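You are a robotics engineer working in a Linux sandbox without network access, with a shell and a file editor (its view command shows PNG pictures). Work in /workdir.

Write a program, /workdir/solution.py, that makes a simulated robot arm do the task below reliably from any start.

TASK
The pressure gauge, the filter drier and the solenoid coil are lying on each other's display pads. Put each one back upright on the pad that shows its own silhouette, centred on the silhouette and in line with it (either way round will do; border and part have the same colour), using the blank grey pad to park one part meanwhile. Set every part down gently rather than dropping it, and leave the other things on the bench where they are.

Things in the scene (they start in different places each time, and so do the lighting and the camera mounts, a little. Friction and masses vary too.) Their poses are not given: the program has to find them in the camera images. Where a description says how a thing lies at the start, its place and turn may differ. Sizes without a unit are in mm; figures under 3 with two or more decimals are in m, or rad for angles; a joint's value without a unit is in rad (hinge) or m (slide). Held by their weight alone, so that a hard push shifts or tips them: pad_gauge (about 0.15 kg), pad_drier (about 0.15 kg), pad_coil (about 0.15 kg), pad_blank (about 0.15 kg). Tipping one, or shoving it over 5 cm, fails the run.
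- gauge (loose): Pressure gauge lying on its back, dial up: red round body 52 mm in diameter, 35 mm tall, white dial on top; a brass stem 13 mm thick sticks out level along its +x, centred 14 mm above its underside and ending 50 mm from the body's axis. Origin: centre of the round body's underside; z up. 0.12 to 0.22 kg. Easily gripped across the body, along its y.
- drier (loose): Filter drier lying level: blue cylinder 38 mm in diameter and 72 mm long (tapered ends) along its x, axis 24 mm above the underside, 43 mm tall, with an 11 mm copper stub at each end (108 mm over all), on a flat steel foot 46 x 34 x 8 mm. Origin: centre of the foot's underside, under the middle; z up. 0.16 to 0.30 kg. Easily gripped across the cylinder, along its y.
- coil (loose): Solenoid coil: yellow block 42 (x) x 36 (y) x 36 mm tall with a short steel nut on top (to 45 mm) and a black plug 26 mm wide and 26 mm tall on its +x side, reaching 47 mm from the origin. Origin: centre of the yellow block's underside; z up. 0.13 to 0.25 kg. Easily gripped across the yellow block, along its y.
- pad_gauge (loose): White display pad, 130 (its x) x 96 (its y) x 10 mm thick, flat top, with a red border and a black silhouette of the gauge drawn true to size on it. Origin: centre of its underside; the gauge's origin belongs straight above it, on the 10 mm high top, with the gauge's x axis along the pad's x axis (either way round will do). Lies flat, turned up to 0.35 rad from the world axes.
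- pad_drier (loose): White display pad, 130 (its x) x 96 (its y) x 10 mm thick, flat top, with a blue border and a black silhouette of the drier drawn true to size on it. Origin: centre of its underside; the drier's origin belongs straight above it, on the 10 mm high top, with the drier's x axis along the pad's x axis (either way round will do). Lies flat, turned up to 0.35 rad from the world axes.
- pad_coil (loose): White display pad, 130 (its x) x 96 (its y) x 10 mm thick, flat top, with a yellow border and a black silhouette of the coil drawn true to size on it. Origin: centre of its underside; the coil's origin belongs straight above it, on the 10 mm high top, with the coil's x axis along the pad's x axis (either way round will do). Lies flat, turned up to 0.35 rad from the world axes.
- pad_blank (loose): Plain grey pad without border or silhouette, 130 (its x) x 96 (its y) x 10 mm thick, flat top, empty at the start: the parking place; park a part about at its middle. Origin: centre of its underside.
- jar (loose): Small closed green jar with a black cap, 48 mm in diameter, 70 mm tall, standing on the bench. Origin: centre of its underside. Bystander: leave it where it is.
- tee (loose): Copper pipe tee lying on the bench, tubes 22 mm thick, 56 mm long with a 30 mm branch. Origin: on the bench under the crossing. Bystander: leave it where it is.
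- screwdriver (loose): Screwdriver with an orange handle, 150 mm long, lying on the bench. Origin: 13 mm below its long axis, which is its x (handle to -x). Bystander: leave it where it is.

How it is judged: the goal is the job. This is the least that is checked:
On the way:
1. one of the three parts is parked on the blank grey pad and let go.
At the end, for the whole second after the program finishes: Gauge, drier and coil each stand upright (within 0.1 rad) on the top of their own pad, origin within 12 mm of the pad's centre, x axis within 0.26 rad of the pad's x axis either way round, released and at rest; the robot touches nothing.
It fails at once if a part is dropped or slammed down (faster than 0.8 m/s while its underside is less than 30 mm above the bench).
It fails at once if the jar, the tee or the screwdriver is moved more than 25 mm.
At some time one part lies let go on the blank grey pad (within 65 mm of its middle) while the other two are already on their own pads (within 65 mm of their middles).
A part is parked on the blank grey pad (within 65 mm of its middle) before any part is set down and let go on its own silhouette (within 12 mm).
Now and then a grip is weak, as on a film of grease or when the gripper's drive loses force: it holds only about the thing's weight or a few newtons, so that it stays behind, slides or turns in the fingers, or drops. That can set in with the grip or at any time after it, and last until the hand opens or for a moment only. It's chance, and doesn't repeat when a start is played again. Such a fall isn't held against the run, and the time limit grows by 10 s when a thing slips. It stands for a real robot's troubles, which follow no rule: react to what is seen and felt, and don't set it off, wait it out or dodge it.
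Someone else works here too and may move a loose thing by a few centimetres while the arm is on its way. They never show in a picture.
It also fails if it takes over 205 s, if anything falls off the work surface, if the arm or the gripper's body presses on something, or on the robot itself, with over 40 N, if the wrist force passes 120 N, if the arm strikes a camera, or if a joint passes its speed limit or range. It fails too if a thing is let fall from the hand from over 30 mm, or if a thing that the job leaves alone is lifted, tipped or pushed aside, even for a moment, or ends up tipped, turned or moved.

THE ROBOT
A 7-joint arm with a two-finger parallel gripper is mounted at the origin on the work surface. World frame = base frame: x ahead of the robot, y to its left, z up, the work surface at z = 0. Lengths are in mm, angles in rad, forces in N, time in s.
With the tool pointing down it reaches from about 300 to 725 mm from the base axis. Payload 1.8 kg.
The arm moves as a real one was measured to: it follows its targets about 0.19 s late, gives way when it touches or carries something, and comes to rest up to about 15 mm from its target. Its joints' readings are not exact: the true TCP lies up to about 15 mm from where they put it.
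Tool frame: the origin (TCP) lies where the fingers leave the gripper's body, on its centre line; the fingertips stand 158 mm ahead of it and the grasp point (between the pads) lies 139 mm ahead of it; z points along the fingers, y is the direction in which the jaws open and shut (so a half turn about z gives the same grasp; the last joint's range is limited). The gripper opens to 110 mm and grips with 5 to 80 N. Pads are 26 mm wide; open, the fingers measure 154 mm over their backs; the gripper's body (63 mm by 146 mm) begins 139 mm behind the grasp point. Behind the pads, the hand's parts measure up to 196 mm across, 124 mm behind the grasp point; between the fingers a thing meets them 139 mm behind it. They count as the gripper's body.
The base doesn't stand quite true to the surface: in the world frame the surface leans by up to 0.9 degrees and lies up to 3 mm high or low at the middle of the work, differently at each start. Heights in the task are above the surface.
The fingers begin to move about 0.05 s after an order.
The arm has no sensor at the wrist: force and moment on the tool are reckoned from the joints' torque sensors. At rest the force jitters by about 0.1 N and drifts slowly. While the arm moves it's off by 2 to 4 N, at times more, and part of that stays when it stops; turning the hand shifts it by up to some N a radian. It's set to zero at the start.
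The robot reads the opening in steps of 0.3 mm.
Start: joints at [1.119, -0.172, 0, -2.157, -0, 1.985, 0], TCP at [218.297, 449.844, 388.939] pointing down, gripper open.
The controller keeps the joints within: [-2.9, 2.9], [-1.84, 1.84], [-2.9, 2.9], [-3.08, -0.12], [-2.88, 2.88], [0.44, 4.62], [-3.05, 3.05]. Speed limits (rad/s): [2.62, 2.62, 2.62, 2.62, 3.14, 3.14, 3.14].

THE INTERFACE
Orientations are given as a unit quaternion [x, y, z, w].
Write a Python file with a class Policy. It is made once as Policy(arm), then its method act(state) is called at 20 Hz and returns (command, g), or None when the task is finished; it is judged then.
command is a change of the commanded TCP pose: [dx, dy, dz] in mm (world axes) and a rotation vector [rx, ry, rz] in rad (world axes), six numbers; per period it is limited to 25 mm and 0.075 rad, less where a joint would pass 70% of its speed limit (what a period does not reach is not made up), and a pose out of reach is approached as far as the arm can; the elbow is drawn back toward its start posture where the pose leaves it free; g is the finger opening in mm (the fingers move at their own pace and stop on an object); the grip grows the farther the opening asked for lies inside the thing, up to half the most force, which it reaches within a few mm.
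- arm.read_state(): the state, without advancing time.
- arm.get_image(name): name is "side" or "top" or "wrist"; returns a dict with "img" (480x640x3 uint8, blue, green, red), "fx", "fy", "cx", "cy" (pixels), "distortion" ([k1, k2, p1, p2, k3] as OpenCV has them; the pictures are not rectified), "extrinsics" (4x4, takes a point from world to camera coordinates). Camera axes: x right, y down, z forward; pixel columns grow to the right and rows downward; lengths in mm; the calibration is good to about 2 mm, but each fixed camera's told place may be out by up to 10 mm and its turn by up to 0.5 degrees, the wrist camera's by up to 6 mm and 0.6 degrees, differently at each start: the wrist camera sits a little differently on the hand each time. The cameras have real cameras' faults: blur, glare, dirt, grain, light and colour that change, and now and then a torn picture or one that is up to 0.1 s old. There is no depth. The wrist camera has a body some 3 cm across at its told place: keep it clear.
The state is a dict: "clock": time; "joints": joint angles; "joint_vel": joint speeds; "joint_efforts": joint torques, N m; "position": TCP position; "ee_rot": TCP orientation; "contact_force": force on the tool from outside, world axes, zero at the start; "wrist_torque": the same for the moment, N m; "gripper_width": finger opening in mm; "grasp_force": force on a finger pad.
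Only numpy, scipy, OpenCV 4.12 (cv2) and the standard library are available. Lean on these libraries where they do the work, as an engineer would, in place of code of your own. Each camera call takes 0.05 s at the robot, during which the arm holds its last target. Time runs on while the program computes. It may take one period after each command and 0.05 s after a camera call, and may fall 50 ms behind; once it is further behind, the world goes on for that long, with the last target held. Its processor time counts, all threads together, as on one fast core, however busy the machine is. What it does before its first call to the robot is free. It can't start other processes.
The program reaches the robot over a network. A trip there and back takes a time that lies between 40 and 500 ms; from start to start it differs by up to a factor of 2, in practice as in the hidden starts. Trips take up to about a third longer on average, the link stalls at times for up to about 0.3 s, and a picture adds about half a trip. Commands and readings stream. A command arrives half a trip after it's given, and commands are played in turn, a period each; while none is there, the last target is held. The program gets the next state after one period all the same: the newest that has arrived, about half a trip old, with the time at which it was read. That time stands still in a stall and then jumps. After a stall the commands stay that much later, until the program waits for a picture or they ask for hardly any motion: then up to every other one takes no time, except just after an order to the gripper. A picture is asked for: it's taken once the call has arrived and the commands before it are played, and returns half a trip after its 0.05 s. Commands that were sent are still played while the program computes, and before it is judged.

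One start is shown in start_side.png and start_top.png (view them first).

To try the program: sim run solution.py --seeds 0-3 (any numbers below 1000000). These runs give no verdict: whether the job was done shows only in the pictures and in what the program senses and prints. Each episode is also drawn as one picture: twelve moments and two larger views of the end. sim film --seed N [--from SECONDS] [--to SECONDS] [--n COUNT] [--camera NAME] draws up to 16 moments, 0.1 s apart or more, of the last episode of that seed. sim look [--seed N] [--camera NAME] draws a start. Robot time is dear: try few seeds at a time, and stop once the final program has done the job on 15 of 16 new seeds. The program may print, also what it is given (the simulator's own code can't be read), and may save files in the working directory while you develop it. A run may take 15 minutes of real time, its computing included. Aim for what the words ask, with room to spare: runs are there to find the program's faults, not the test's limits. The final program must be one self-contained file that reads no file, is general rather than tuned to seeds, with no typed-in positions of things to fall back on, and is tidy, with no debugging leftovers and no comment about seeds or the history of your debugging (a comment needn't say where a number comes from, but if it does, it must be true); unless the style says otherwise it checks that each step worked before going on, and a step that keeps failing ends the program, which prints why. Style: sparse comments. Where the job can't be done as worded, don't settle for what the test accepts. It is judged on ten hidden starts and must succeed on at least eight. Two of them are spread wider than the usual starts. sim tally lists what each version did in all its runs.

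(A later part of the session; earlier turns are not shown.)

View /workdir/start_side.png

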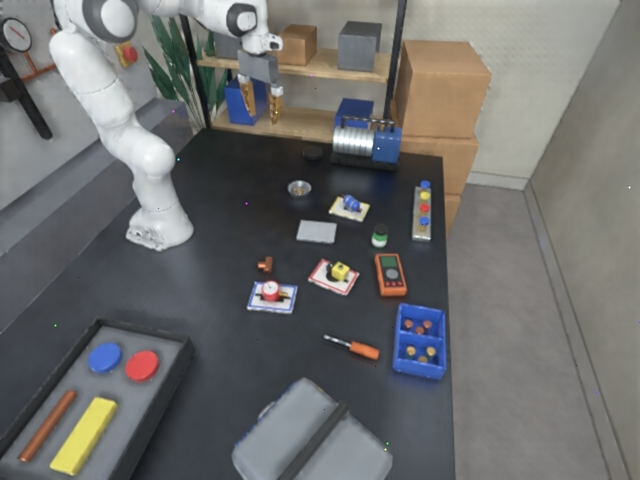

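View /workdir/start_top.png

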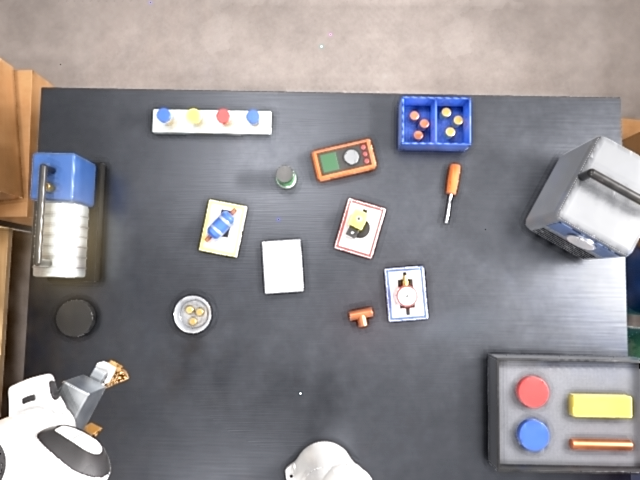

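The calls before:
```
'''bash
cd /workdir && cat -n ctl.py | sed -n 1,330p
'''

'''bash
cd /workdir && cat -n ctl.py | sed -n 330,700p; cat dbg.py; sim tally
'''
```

```text
     1	
     2	
     3	class Failure(Exception):
     4	    """The job cannot go on."""
     5	
     6	
     7	class Setback(Failure):
     8	    """A step did not work and may be tried again; the hand holds nothing."""
     9	
    10	
    11	class Slip(Setback):
    12	    """The part has left the fingers."""
    13	
    14	
    15	def matrix(place):
    16	    return pose(place[:3], *place[3:])
    17	
    18	
    19	def place_of(T):
    20	    return np.r_[T[:3, 3], Rotation.from_matrix(T[:3, :3]).as_euler("ZYX")]
    21	
    22	
    23	def is_upright(T):
    24	    return T[2, 2] > 0.9
    25	
    26	
    27	def easy_yaw(xy, yaw):
    28	    """This yaw of the hand or its opposite, whichever keeps the last joint well within its range."""
    29	    middle = np.arctan2(xy[1], xy[0]) / 2
    30	    return middle + wrap(yaw - middle, np.pi)
    31	
    32	
    33	class Hand:
    34	    """Moves the hand and takes its pictures.
    35	
    36	    A place is (x, y, z, yaw, pitch, roll) of a frame between the fingertips whose z points up the fingers.
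    37	    """
    38	    TOOL = pose((0, 0, TIP), roll=np.pi)
    39	
    40	    def __init__(self, arm):
    41	        self.arm = arm
    42	        self.state = arm.read_state()
    43	        self.opening = OPEN
    44	        self.gripped = False
    45	        self.sent = self.here = self.reading()
    46	        self.bias = np.zeros(6)
    47	        self.told_mount = arm.get_image("wrist")["extrinsics"] @ matrix(self.here) @ self.TOOL
    48	        self.mount_shifts = []
    49	
    50	    @property
    51	    def goal(self):
    52	        return self.sent - self.bias
    53	
    54	    @property
    55	    def push(self):
    56	        return self.state["contact_force"][2]
    57	
    58	    def reading(self):
    59	        T = pose(self.state["position"])
    60	        T[:3, :3] = Rotation.from_quat(self.state["ee_rot"]).as_matrix()
    61	        return place_of(T @ inv(self.TOOL))
    62	
    63	    def check_grip(self):
    64	        if self.gripped and self.state["gripper_width"] < self.opening + 3 and self.state["grasp_force"] < 2:
    65	            self.gripped = False
    66	            raise Slip("it slipped out of the fingers")
    67	
    68	    def step(self, place):
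    69	        a, b = (matrix(p) @ self.TOOL for p in (self.sent, place))
    70	        self.sent = place
    71	        yield np.r_[b[:3, 3] - a[:3, 3], Rotation.from_matrix(b[:3, :3] @ a[:3, :3].T).as_rotvec()], self.opening
    72	        self.check_grip()
    73	
    74	    def wait(self, seconds):
    75	        for _ in range(round(seconds / PERIOD)):
    76	            yield from self.step(self.sent)
    77	
    78	    def move(self, goal, speed, push_limit=np.inf):
    79	        """Go in a straight line; stops early if pushed up by more than the limit."""
    80	        goal = np.r_[goal, np.zeros(6 - len(goal))]
    81	        if np.hypot(*(goal - self.goal)[:2]) > 60:
    82	            self.bias = 0.3 * self.bias
    83	        start, change = self.sent, goal + self.bias - self.sent
    84	        length = np.linalg.norm(change[:3])
    85	        seconds = max(length / speed, np.sqrt(length / 200), abs(change[3]) / 0.8, np.hypot(*change[4:]) / 0.28, 0.15)
    86	        for u in np.linspace(0, 1, int(seconds / PERIOD) + 2)[1:]:
    87	            yield from self.step(start + change * u * u * (3 - 2 * u))
    88	            if self.push > push_limit:
    89	                return
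    90	
    91	    def rise(self, z):
    92	        goal = self.goal
    93	        if goal[2] < z - 12:
    94	            self.bias = np.zeros(6)  # joint friction holds the arm back the other way now
    95	            yield from self.move(goal + (0, 0, 4, 0, 0, 0), 150)
    96	            goal[2] = z
    97	            yield from self.move(goal, 150)
    98	
    99	    def look(self, settle=0.45):
   100	        """Come to rest and take a wrist picture; notes where the arm stands."""
   101	        yield from self.wait(settle)
   102	        view = View(self.arm.get_image("wrist"))
   103	        self.state = self.arm.read_state()
   104	        self.check_grip()
   105	        tool, width = inv(view.extrinsics) @ self.told_mount, self.state["gripper_width"]
   106	        if width > OPEN - 2 and len(self.mount_shifts) < 7:
   107	            shift = fit_mount(view, tool, width)
   108	            self.mount_shifts += [] if shift is None else [shift]
   109	        if self.mount_shifts:
   110	            view.extrinsics = self.told_mount @ pose(np.median(self.mount_shifts, axis=0)) @ inv(tool)
   111	        view.hide_hand(tool, width)
   112	        self.here = place_of(tool @ inv(self.TOOL))
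   113	        self.here[3] = self.sent[3] + wrap(self.here[3] - self.sent[3])
   114	        # The controller drops what a period cannot reach; beyond what friction explains, count it as not sent.
   115	        lost = np.abs(self.sent - self.here) > (16, 16, 45, 0.07, 0.055, 0.055)
   116	        self.sent, self.bias = np.where(lost, self.here, self.sent), np.where(lost, 0, self.bias)
   117	        return view
   118	
   119	    def trim(self, gain=1.0):
   120	        """Make later moves allow for the offset at which the arm was last seen to rest."""
   121	        limit = np.array([15, 15, 8, 0.08, 0.06, 0.06])
   122	        self.bias = np.clip(self.bias + gain * (self.goal - self.here), -limit, limit)
   123	
   124	    def is_at(self, place, tolerance):
   125	        return (np.abs(place_of(inv(matrix(self.here)) @ matrix(place))[:4]) < tolerance).all()
   126	
   127	    def approach(self, place, speed, gain):
   128	        """Move the open hand where it should touch nothing; returns a picture from there."""
   129	        limit = self.push + 7
   130	        self.trim(gain)
   131	        yield from self.move(place, speed, limit)
   132	        view = yield from self.look()
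   133	        if self.push > limit:
   134	            raise Setback("the fingers met something on the way down")
   135	        return view
   136	
   137	    def close(self, width):
   138	        """Grip a thing of a given width, anew if the grip feels weak; returns a picture and the opening."""
   139	        wide = self.opening
   140	        for attempt in range(2):
   141	            if attempt:
   142	                yield from self.release(wide)
   143	            self.opening = max(width - SQUEEZE, 0)
   144	            view = yield from self.look(0.5)
   145	            if self.state["grasp_force"] > FIRM:
   146	                break
   147	        found = self.state["gripper_width"]
   148	        if not -9.5 < found - width < 6:
   149	            self.opening = wide
   150	            raise Setback(f"the fingers closed to {found:.0f} mm")
   151	        self.gripped = True
   152	        return view, found
   153	
   154	    def lower(self, place, limit):
   155	        """Go down through the place where the held thing should touch, until pushed up by more than the limit."""
   156	        self.trim(0.7)
   157	        depths = iter(range(6, 37, 5))
   158	        while self.push <= limit:
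   159	            depth = next(depths, None)
   160	            if depth is None:
   161	                raise Failure("felt nothing under the part")
   162	            yield from self.move(place - (0, 0, depth, 0, 0, 0), 20, limit + 4)
   163	            yield from self.look(0.3)
   164	
   165	    def release(self, opening):
   166	        self.gripped = False
   167	        self.opening = opening
   168	        yield from self.wait(0.35)
   169	
   170	
   171	class Policy:
   172	    def __init__(self, arm):
   173	        self.arm = arm
   174	        self.hand = Hand(arm)
   175	        self.pads = {}
   176	        self.parts = {}
   177	        self.jar_sightings = []
   178	        self.bench = np.zeros(3)
   179	        self.fallen = False
   180	        self.held = self.snapshot = None
   181	        self.script = self.run()
   182	
   183	    def act(self, state):
   184	        self.hand.state = state
   185	        return next(self.script, None)
   186	
   187	    def run(self):
   188	        try:
   189	            lies_on = yield from self.survey()
   190	            first = min(PARTS, key=lambda name: distance(self.parts[name], matrix(self.hand.goal)))
   191	            second = lies_on[first]
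   192	            third = lies_on[second]
   193	            yield from self.transfer(first, "blank")
   194	            # The last two only move a part that has been disturbed since it was set down.
   195	            for name in (second, third, first, third, second):
   196	                yield from self.transfer(name, name)
   197	            print("done: every part stands on its own pad")
   198	        except Failure as why:
   199	            print(f"stopped: {why}")
   200	
   201	    def bench_z(self, xy):
   202	        return self.bench @ (*xy[:2], 1)
   203	
   204	    def travel(self, xy, yaw, height=TRAVEL):
   205	        hand = self.hand
   206	        yield from hand.rise(self.bench_z(hand.goal) + min(height, TRAVEL))
   207	        if not hand.gripped:
   208	            hand.opening = OPEN
   209	        yield from hand.move((*xy[:2], self.bench_z(xy) + height, yaw), 170 if hand.gripped else 220)
   210	
   211	    def jar_gap(self, place, opening):
   212	        """The clearance between the jar and the backs of the fingers at a place."""
   213	        offsets = np.reshape([(inv(matrix(place[:4])) @ jar)[:2, 3] for jar in self.jar_sightings], (-1, 2))
   214	        beyond = np.maximum(np.abs(offsets) - (FINGER_HALF, opening / 2 + FINGER_THICK), 0)
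   215	        return np.linalg.norm(beyond, axis=1).min(initial=np.inf) - JAR_RADIUS
   216	
   217	    def see_jar(self, view, near):
   218	        jar = fit_jar(view, pose((*near[:2, 3], self.bench_z(near[:3, 3]))))
   219	        if jar is not None:
   220	            self.jar_sightings.append(jar)
   221	
   222	    def find_pads(self):
   223	        """Four rough pad poses, from the first fixed picture in which four stand out."""
   224	        sightings = []
   225	        for camera in ("top", "side", "top"):
   226	            found = pad_candidates(View(self.arm.get_image(camera)), 5)
   227	            sightings.append((found[3][0] / found[4][0], [T for _, T in found[:4]]))
   228	            if sightings[-1][0] > 1.4:
   229	                break
   230	        return best_of(sightings)[1]
   231	
   232	    def inspect(self, guess):
   233	        """Measure a pad seen from afar; returns the picture and the pad's pose."""
   234	        for aside in (0, -25, 25):
   235	            yield from self.travel(guess[:3, 3] + (aside, aside, 0), yaw_of(guess), TRAVEL + 15)
   236	            view = yield from self.hand.look(0.3)
   237	            pad = fit_pad(view, view.hidden, guess, 75, 15.0)
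   238	            if pad is not None:
   239	                return view, pad
   240	        raise Failure("a pad seen from afar is not there")
   241	
   242	    def survey(self):
   243	        """Find the pads and look at each; returns the pad that each part lies on."""
   244	        seen = []
   245	        for guess in sorted(self.find_pads(), key=lambda T: -T[1, 3]):
   246	            seen.append((yield from self.inspect(guess)))
   247	        if not self.hand.mount_shifts:
   248	            raise Failure("the wrist camera does not show the fingers")
   249	        names = (*PARTS, "blank")
   250	        borders = [border_colours(view, view.hidden, pad) for view, pad in seen]
   251	        order = max(permutations(range(4)), key=lambda p: sum(borders[i][name] for i, name in zip(p, names)))
   252	        views = {name: seen[i][0] for name, i in zip(names, order)}
   253	        self.pads = {name: seen[i][1] for name, i in zip(names, order)}
   254	
   255	        tops = np.array([T[:3, 3] for T in self.pads.values()])
   256	        rows = np.vstack([np.c_[tops[:, :2], np.ones(4)], 60 * np.eye(2, 3)])  # damps the slopes
   257	        self.bench = np.linalg.lstsq(rows, np.r_[tops[:, 2] - PAD_THICK, 0, 0], rcond=None)[0]
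   258	        for view, pad in seen:
   259	            self.see_jar(view, pad)
   260	
   261	        fits = {(name, key): fit_part(views[key], name, self.pads[name], self.pads[key], 25)
   262	                for name, key in permutations(PARTS, 2)}
   263	        cycles = [list(zip(PARTS, keys)) for keys in permutations(PARTS) if all(map(str.__ne__, PARTS, keys))]
   264	        pairs = max(cycles, key=lambda c: sum(fits[p][1] * is_over(fits[p][0], self.pads[p[1]]) for p in c))
   265	        self.parts = {name: fits[name, key][0] for name, key in pairs}
   266	        return dict(pairs)
   267	
   268	    def see_pad(self, view, hidden, key):
   269	        """Update a pad's pose from a picture; True if it was seen, with its own border."""
   270	        pad = fit_pad(view, hidden, self.pads[key], 60, 1.5, key)
   271	        if pad is None:
   272	            return False
   273	        if self.hand.opening < OPEN:  # a half-hidden pad gives a poor height
   274	            pad[2, 3] = self.pads[key][2, 3]
   275	        self.pads[key] = pad
   276	        return True
   277	
   278	    def pad_under(self, T, margin=0.0):
   279	        return next((key for key, pad in self.pads.items() if is_over(T, pad, margin)), None)
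   280	
   281	    def see(self, view, name, reach=50):
   282	        """Update a part's pose, and that of the pad under it, from a picture; True if both were seen."""
   283	        fit = fit_fallen if self.fallen else fit_part
   284	        for _ in range(2):
   285	            key, xy = self.pad_under(self.centre(name)), self.centre(name)[:2, 3]
   286	            pad_seen = key is None or self.see_pad(view, view.hidden, key)
   287	            z = self.pads[key][2, 3] if key else self.bench_z(xy)
   288	            T, quality = fit(view, name, self.pads[name], pose((*xy, z)), reach)
   289	            expected = not self.fallen and distance(T, self.parts[name]) < 15
   290	            if quality < (EXPECTED if expected else SEEN):
   291	                return False
   292	            self.parts[name] = T
   293	            if self.pad_under(self.centre(name)) == key:
   294	                break
   295	        return pad_seen or key != name
   296	
   297	    def centre(self, name):
   298	        return pose(apply(self.parts[name], PARTS[name].middle))
   299	
   300	    def grip_yaw(self, name):
   301	        T = self.parts[name]
   302	        return easy_yaw(T[:3, 3], yaw_of(T)) if is_upright(T) else 0.0
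   303	
   304	    def locate(self, name):
   305	        """Bring the open hand over a part and measure it."""
   306	        hand, misses = self.hand, 0
   307	        for _ in range(2 * TRIES):
   308	            turn = misses and 0.6 * (-1) ** misses  # another viewpoint, in case of glare
   309	            yield from self.travel(self.centre(name)[:2, 3], self.grip_yaw(name) + turn)
   310	            view = yield from hand.look()
   311	            if self.see(view, name):
   312	                if self.pad_under(self.parts[name]) is None:
   313	                    self.see_jar(view, self.parts[name])
   314	                if distance(self.centre(name), matrix(hand.here)) < 30:
   315	                    return
   316	            else:
   317	                misses += 1
   318	                if self.fallen or misses > 2:
   319	                    yield from self.search(name)
   320	        raise Failure(f"no steady view of the {name}")
   321	
   322	    def search(self, name):
   323	        """Look for a lost part from higher up, first where it was last known to be."""
   324	        last, self.fallen = self.parts[name][:2, 3], True
   325	        spots = sorted(product((420, 600), (-330, -110, 110, 330)), key=lambda xy: np.hypot(*(xy - last)))
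   326	        for xy in (last, *spots):
   327	            yield from self.travel(np.subtract(xy, (40, 0)), 0.0, 220)
   328	            view = yield from self.hand.look()
   329	            self.parts[name] = pose((*xy, 0))
   330	            if self.see(view, name, 130):
```

```text
   330	            if self.see(view, name, 130):
   331	                return
   332	        raise Failure(f"the {name} is nowhere to be seen")
   333	
   334	    def is_placed(self, name, key, slack):
   335	        part, pad = self.parts[name], self.pads[key]
   336	        if key == "blank":
   337	            return distance(part, pad) < 32
   338	        return distance(part, pad) < 4.5 * slack and abs(wrap(yaw_of(part) - yaw_of(pad), np.pi)) < 0.09 * slack
   339	
   340	    def transfer(self, name, key):
   341	        """Bring a part to a pad, until it is seen to stand there."""
   342	        hand = self.hand
   343	        for attempt in range(2 * TRIES):
   344	            yield from self.locate(name)
   345	            if not self.fallen and self.is_placed(name, key, 1.0 if attempt < 2 else 1.6):
   346	                return
   347	            try:
   348	                if (yield from self.pick(name)):
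   349	                    yield from self.carry(name, key)
   350	                    yield from self.set_down(name, key)
   351	                else:
   352	                    print(f"{name}: it is not upright")
   353	                    yield from self.stand_up(name)
   354	            except Setback as why:
   355	                print(f"{name}: {why}")
   356	                if isinstance(why, Slip):
   357	                    self.parts[name] = matrix(hand.reading()[:4])
   358	                    self.fallen = True
   359	                hand.opening = max(hand.opening, PARTS[name].width + PLAY)
   360	                yield from hand.wait(0.3)
   361	        raise Failure(f"could not put the {name} on the {key} pad")
   362	
   363	    def choose_grip(self, name):
   364	        """The play of the fingers and their turn against the part that keep them clear of the jar."""
   365	        model, T = PARTS[name], self.parts[name]
   366	        turns = (0, -0.3, 0.3, -0.6, 0.6) if name == "gauge" else (0,)
   367	
   368	        def gap(option):
   369	            play, turn = option
   370	            return min(self.jar_gap((*T[:3, 3], yaw_of(T) + turn), model.width + play), 8)
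   371	
   372	        return max(product((PLAY, 16, 11), turns), key=gap)
   373	
   374	    def pick(self, name):
   375	        """Grip a located part and note how it sits in the hand; False if it turns out not to be upright."""
   376	        hand, model = self.hand, PARTS[name]
   377	        if not is_upright(self.parts[name]):
   378	            return False
   379	        play, turn = self.choose_grip(name)
   380	        hand.opening = model.width + play
   381	        clear = model.heights(pose()).max() + 12
   382	
   383	        def grip(above):
   384	            return np.r_[apply(self.parts[name], np.array([model.balance, 0, above])), self.grip_yaw(name) + turn]
   385	
   386	        for _ in range(TRIES + 1):
   387	            view = yield from hand.approach(grip(clear), 100, 1.0)
   388	            seen = self.see(view, name)
   389	            if not is_upright(self.parts[name]):
   390	                return False
   391	            if seen and hand.is_at(grip(clear), (12, play / 4, 10, 0.15)):
   392	                break
   393	        else:
   394	            raise Setback("could not line the hand up with it")
   395	        above = GRIP_HEIGHT
   396	        if not self.pad_under(self.parts[name]) and self.pad_under(self.parts[name], model.width / 2 + play):
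   397	            above = PAD_THICK + 4
   398	        for gain in (0.55, 0.8, 0.8):
   399	            yield from hand.approach(grip(above), 60, gain)
   400	            if hand.is_at(grip(above), (5, 3.5, 3.5, 0.1)):
   401	                break
   402	        view, width = yield from hand.close(model.width)
   403	        here = matrix(hand.here)
   404	        x, _, z, yaw = place_of(inv(here) @ self.parts[name])[:4]
   405	        if name == "drier" and width > model.width + 0.7:
   406	            self.parts[name] = fit_rolled_drier(view, self.pads[name], here @ pose((x, 0, z)))
   407	            yield from hand.release(model.width + play)
   408	            return False
   409	        held = pose((x, 0, z), yaw if name == "gauge" else np.pi * round(yaw / np.pi))
   410	        self.held = fit_held(view, name, self.pads[name], here, held)
   411	        self.snapshot = Snapshot(view, name, here @ self.held)
   412	        self.fallen = False
   413	        return True
   414	
   415	    def stand_up(self, name):
   416	        """Give a tipped part a quarter turn towards upright: grip it leaning one way, set it down leaning the other."""
   417	        hand, model, T = self.hand, PARTS[name], self.parts[name]
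   418	        centre, width, turn, leans = apply(T, model.middle), model.width, 0, (MAX_TILT, -MAX_TILT)
   419	        heading = np.arctan2(T[1, 2], T[0, 2])  # towards the side that is to rise
   420	        if T[2, 2] < -0.5:
   421	            heading = yaw_of(T) + 0.6 * (name == "gauge")
   422	        elif name == "gauge":  # across dial and back; it topples the rest of the way
   423	            centre, width, turn, leans = centre + (0, 0, 5), 35, np.pi / 2, (0, -0.72)
   424	        elif name == "drier":  # by the stub nearer the base
   425	            centre = min(apply(T, np.array([(-52, 0, 24), (52, 0, 24)])), key=np.linalg.norm)
   426	            width, turn = 11, np.pi / 2
   427	        elif abs(T[2, 1]) > 0.5:  # across block and plug
   428	            centre, width = apply(T, np.array([13, 0, 18])), 68
   429	        yaw = easy_yaw(centre, heading + turn)
   430	
   431	        def leaning(lean, back=-8):
   432	            return place_of(pose(centre, heading, lean) @ pose((0, 0, back), yaw - heading))
   433	
   434	        if max(np.hypot(*(matrix(leaning(lean, 30)) @ hand.TOOL)[:2, 3]) for lean in leans) > REACH:
   435	            raise Failure(f"the {name} has tipped over too far out to be righted")
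   436	        start = leaning(leans[0], 55)
   437	        yield from self.travel(start, yaw, TRAVEL + 10)
   438	        hand.opening = width + PLAY - 4
   439	        yield from hand.move(start + (0, 0, 30, 0, 0, 0), 100)
   440	        yield from hand.look()
   441	        for back in (40, -6, -8):
   442	            yield from hand.approach(leaning(leans[0], back), 60, 0.7)
   443	        yield from hand.close(width)
   444	        held = inv(matrix(hand.here)) @ T
   445	        end = leaning(leans[1])
   446	        end[2] += model.heights(T).min() - model.heights(matrix(end) @ held).min()
   447	        yield from hand.rise(hand.goal[2] + 30)
   448	        yield from hand.move(end + (0, 0, 22, 0, 0, 0), 60)
   449	        yield from hand.look()
   450	        yield from hand.lower(end, hand.push + 4)
   451	        self.parts[name] = pose(apply(matrix(hand.here) @ held, model.middle), yaw)
   452	        yield from hand.release(width + PLAY + 8)
   453	        yield from hand.move(place_of(matrix(hand.goal) @ pose((0, 0, 65))), 60)
   454	        yield from hand.rise(self.bench_z(centre) + TRAVEL + 10)
   455	
   456	    def spot(self, name, key):
   457	        """Where a part belongs on a pad; when parking, off the middle if that keeps the fingers from the jar."""
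   458	        pad = self.pads[key]
   459	        if key != "blank":
   460	            return pad
   461	        spots = [pad @ pose((x, y, 0)) for x, y in product((0, -15, 15), (0, -8, 8, -16, 16))]
   462	        return max(spots, key=lambda T: (min(self.jar_gap(place_of(T), PARTS[name].width + PLAY), 8),
   463	                                         -distance(T, pad)))
   464	
   465	    def over(self, name, key, above):
   466	        """The place of the hand that holds the part over its spot, as upright as the hand may tilt."""
   467	        spot = self.spot(name, key)
   468	        place = place_of(spot @ pose(yaw=np.pi * (self.held[1, 1] < 0)) @ inv(self.held))
   469	        place[4:] = np.clip(place[4], -MAX_TILT, MAX_TILT), 0
   470	        T = matrix(place) @ self.held
   471	        place[:3] += spot[:3, 3] - (*T[:2, 3], PARTS[name].heights(T).min() - above)
   472	        return place
   473	
   474	    def watch(self, name, key):
   475	        """Look at the held part and at the pad below it; True if the pad was seen."""
   476	        view = yield from self.hand.look()
   477	        here = matrix(self.hand.here)
   478	        steady = self.snapshot.matches(view)
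   479	        carried = view.mask(here @ self.held, PARTS[name].pieces, 4 if steady else 12)
   480	        pad_seen = self.see_pad(view, view.hidden | carried, key)
   481	        if not steady:
   482	            print(f"{name}: it has moved in the fingers")
   483	            self.held = fit_held(view, name, self.pads[name], here, self.held, loose=True)
   484	            self.snapshot = Snapshot(view, name, here @ self.held)
   485	            self.fallen = self.held[2, 2] < 0.8
   486	        return pad_seen
   487	
   488	    def carry_height(self, name, xy):
   489	        """As low as what stands by the way allows, so that a part that slips does not fall far."""
   490	        way = np.linspace(self.hand.goal[:2], xy[:2], 60)
   491	
   492	        def passes(things, gap):
   493	            return any(np.linalg.norm(way - T[:2, 3], axis=1).min() < gap for T in things)
   494	
   495	        if not self.jar_sightings or passes(self.jar_sightings, 120):
   496	            top = JAR_TOP
   497	        elif passes((T for other, T in self.parts.items() if other != name), 145):
   498	            top = PART_TOP
   499	        else:
   500	            top = CLUTTER_TOP
   501	        return top + 22 - PARTS[name].heights(self.held).min()
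   502	
   503	    def carry(self, name, key):
   504	        """Bring the held part over a pad, and see that the pad is there."""
   505	        back = 0
   506	        for _ in range(2 * TRIES):
   507	            spot = self.spot(name, key)
   508	            xy = apply(spot, np.array([-back, 0, 0]))
   509	            yield from self.travel(xy, self.over(name, key, 0)[3], self.carry_height(name, xy) + back)
   510	            if not (yield from self.watch(name, key)):
   511	                back += 20
   512	            elif back == 0 and distance(self.spot(name, key), spot) < 12:
   513	                return
   514	            else:
   515	                back = 0
   516	        raise Failure(f"the {key} pad is not to be seen")
   517	
   518	    def set_down(self, name, key):
   519	        """Line the held part up just above its spot, lower it until the pad is felt, and let go."""
   520	        hand = self.hand
   521	        limit = hand.push + 6.5
   522	        for above, gain, tolerance in ((22, 1.0, 0), (8, 0.7, 2), (6, 0.8, 2.5), (5, 0.8, 3)):
   523	            if abs(self.over(name, key, 0)[4]) > 0.2:
   524	                yield from hand.move(self.over(name, key, 30), 80)
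   525	                yield from hand.look()
   526	                limit = np.inf
   527	                break
   528	            hand.trim(gain)
   529	            yield from hand.move(self.over(name, key, above), 80, limit)
   530	            yield from self.watch(name, key)
   531	            miss = np.hypot(*(self.over(name, key, 0) - hand.here)[:2])
   532	            if hand.push > limit or miss < tolerance + 5 * (key == "blank"):
   533	                break
   534	        yield from hand.lower(self.over(name, key, 0), min(limit, hand.push + 3))
   535	        self.parts[name] = matrix(hand.here) @ self.held
   536	        yield from hand.release(PARTS[name].width + 16)


import pickle, warnings; warnings.simplefilter('ignore')
np.set_printoptions(precision=2, suppress=True, linewidth=200)
_L = dict(states=[], views=[], lines=[])
_P = [None]
def _say(*a):
    _L['lines'].append(f"{_P[0].hand.state['clock']:6.2f} " + ' '.join(str(x) for x in a))
def _wrapf(name, fmt):
    f = globals()[name]
    def g(*a, **k):
        r = f(*a, **k); _say('   ', name, fmt(a, r))
        if hasattr(a[0], 'fits'): a[0].fits.append((name, (a[1], *a[3:]) if name != 'fit_pad' else a[2:], r))
        return r
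    globals()[name] = g
def _f(T): return None if T is None else place_of(T)
_wrapf('fit_pad', lambda a, r: _f(r))
_wrapf('fit_part', lambda a, r: f"{a[1]} {_f(r[0])} q={r[1]:.2f}")
_wrapf('fit_held', lambda a, r: f"{a[1]} inhand {_f(r)}")
_wrapf('fit_jar', lambda a, r: _f(r))

_wrapf('fit_fallen', lambda a, r: f"{a[1]} {_f(r[0])} q={r[1]:.2f}")
_wrapf('fit_rolled_drier', lambda a, r: _f(r))
_wrapf('fit_mount', lambda a, r: r)
_vi = View.__init__
def _init(s, shot):
    _vi(s, shot); s.fits = []
    _L['views'].append(dict(t=_P[0].hand.state['clock'], shot={**shot, 'img': cv2.imencode('.jpg', shot['img'], [1, 97])[1]}, v=s))
View.__init__ = _init
_look = Hand.look
def _lk(s, *a, **k):
    v = yield from _look(s, *a, **k)
    _L['views'][-1].update(here=s.here, width=s.state['gripper_width'], t=s.state['clock'])
    _say('  look', len(_L['views'])-1, s.here, 'err', (s.here-s.goal)[:4], 'F', s.state['contact_force'], 'w', round(s.state['gripper_width'], 1), round(s.state['grasp_force'], 1))
    return v
Hand.look = _lk
def _wrapg(name):
    f = getattr(Policy, name)
    def g(s, *a, **k):
        _say(name, [x for x in a if isinstance(x, str)])
        try: r = yield from f(s, *a, **k)
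        except Failure as e:
            _say('FAIL', name, e); raise
        if name == 'transfer':
            rel = place_of(inv(s.pads[a[1]]) @ s.parts[a[0]]); _say('PLACED', a, rel)
            if a[1] != 'blank': _L.setdefault('res', {})[a[0]] = (round(float(np.hypot(*rel[:2])), 1), round(float(wrap(rel[3], np.pi)), 2))
        return r
    setattr(Policy, name, g)
for _n in ('transfer', 'locate', 'search', 'pick', 'carry', 'recover', 'stand_up', 'set_down'):
    if hasattr(Policy, _n): _wrapg(_n)
_Pol = Policy
class Policy(_Pol):
    def __init__(s, arm):
        _P[0] = s; super().__init__(arm); s.saved = 0
    def act(s, st):
        _L['states'].append((st, s.hand.sent, s.hand.opening))
        try: r = super().act(st)
        except Exception:
            import traceback; traceback.print_exc(); print(traceback.format_exc()); r = None
        if r is None or st['clock'] > s.saved + 25:
            s.saved = st['clock']
            import hashlib
            tag = hashlib.md5(_L['views'][0]['shot']['extrinsics'].round(1).tobytes()).hexdigest()[:5]
            if s.saved < 30 or r is None: print('tag', tag, _L.get('res', '') if r is None else '')
            out = dict(_L, views=[{**{k: x for k, x in v.items() if k != 'v'}, 'E': v['v'].extrinsics, 'hidden': np.packbits(v['v'].hidden), 'fits': [(n, [x for x in a if not callable(x)], r_) for n, a, r_ in v['v'].fits]} for v in _L['views']])
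            pickle.dump(out, open(f'd/r_{tag}.pkl', 'wb')); open(f'd/r_{tag}.txt', 'w').write('\n'.join(_L['lines']))
        return r
versions 1-7: 28 runs
version 8, devtip.py: 4 runs, on seeds 22-25; peak wrist force 24 N, highest fall 19 mm, largest shift of a thing to be left alone 12 mm
version 9, devtip_drierside.py: 1 runs, on seeds 22; peak wrist force 4 N, highest fall 0 mm, largest shift of a thing to be left alone 0 mm
version 10, devtip_coilend.py: 1 runs, on seeds 28; peak wrist force 31 N, highest fall 0 mm, largest shift of a thing to be left alone 0 mm
version 11, devtip_coilside.py: 1 runs, on seeds 26; peak wrist force 42 N, highest fall 0 mm, largest shift of a thing to be left alone 0 mm
version 12, devtip_drierside.py: 1 runs, on seeds 22; peak wrist force 6 N, highest fall 0 mm, largest shift of a thing to be left alone 0 mm
version 13, devtip_coilside.py: 1 runs, on seeds 29; peak wrist force 4 N, highest fall 0 mm, largest shift of a thing to be left alone 0 mm
version 14, devtip_coilend.py: 1 runs, on seeds 28; peak wrist force 8 N, highest fall 0 mm, largest shift of a thing to be left alone 0 mm
version 15, devtip_drierside2.py: 1 runs, on seeds 25; peak wrist force 12 N, highest fall 1 mm, largest shift of a thing to be left alone 0 mm
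version 16, dev.py: 2 runs, on seeds 24,28; peak wrist force 9 N, highest fall 0 mm, largest shift of a thing to be left alone 0 mm
version 17, devdrop.py: 2 runs, on seeds 18,21; peak wrist force 7 N, highest fall 68 mm, largest shift of a thing to be left alone 0 mm
version 18, devtip_g.py: 2 runs, on seeds 12,25; peak wrist force 19 N, highest fall 3 mm, largest shift of a thing to be left alone 0 mm
version 19, dev.py: 1 runs, on seeds 24; peak wrist force 6 N, highest fall 0 mm, largest shift of a thing to be left alone 0 mm
The program as it stands hasn't run.
```

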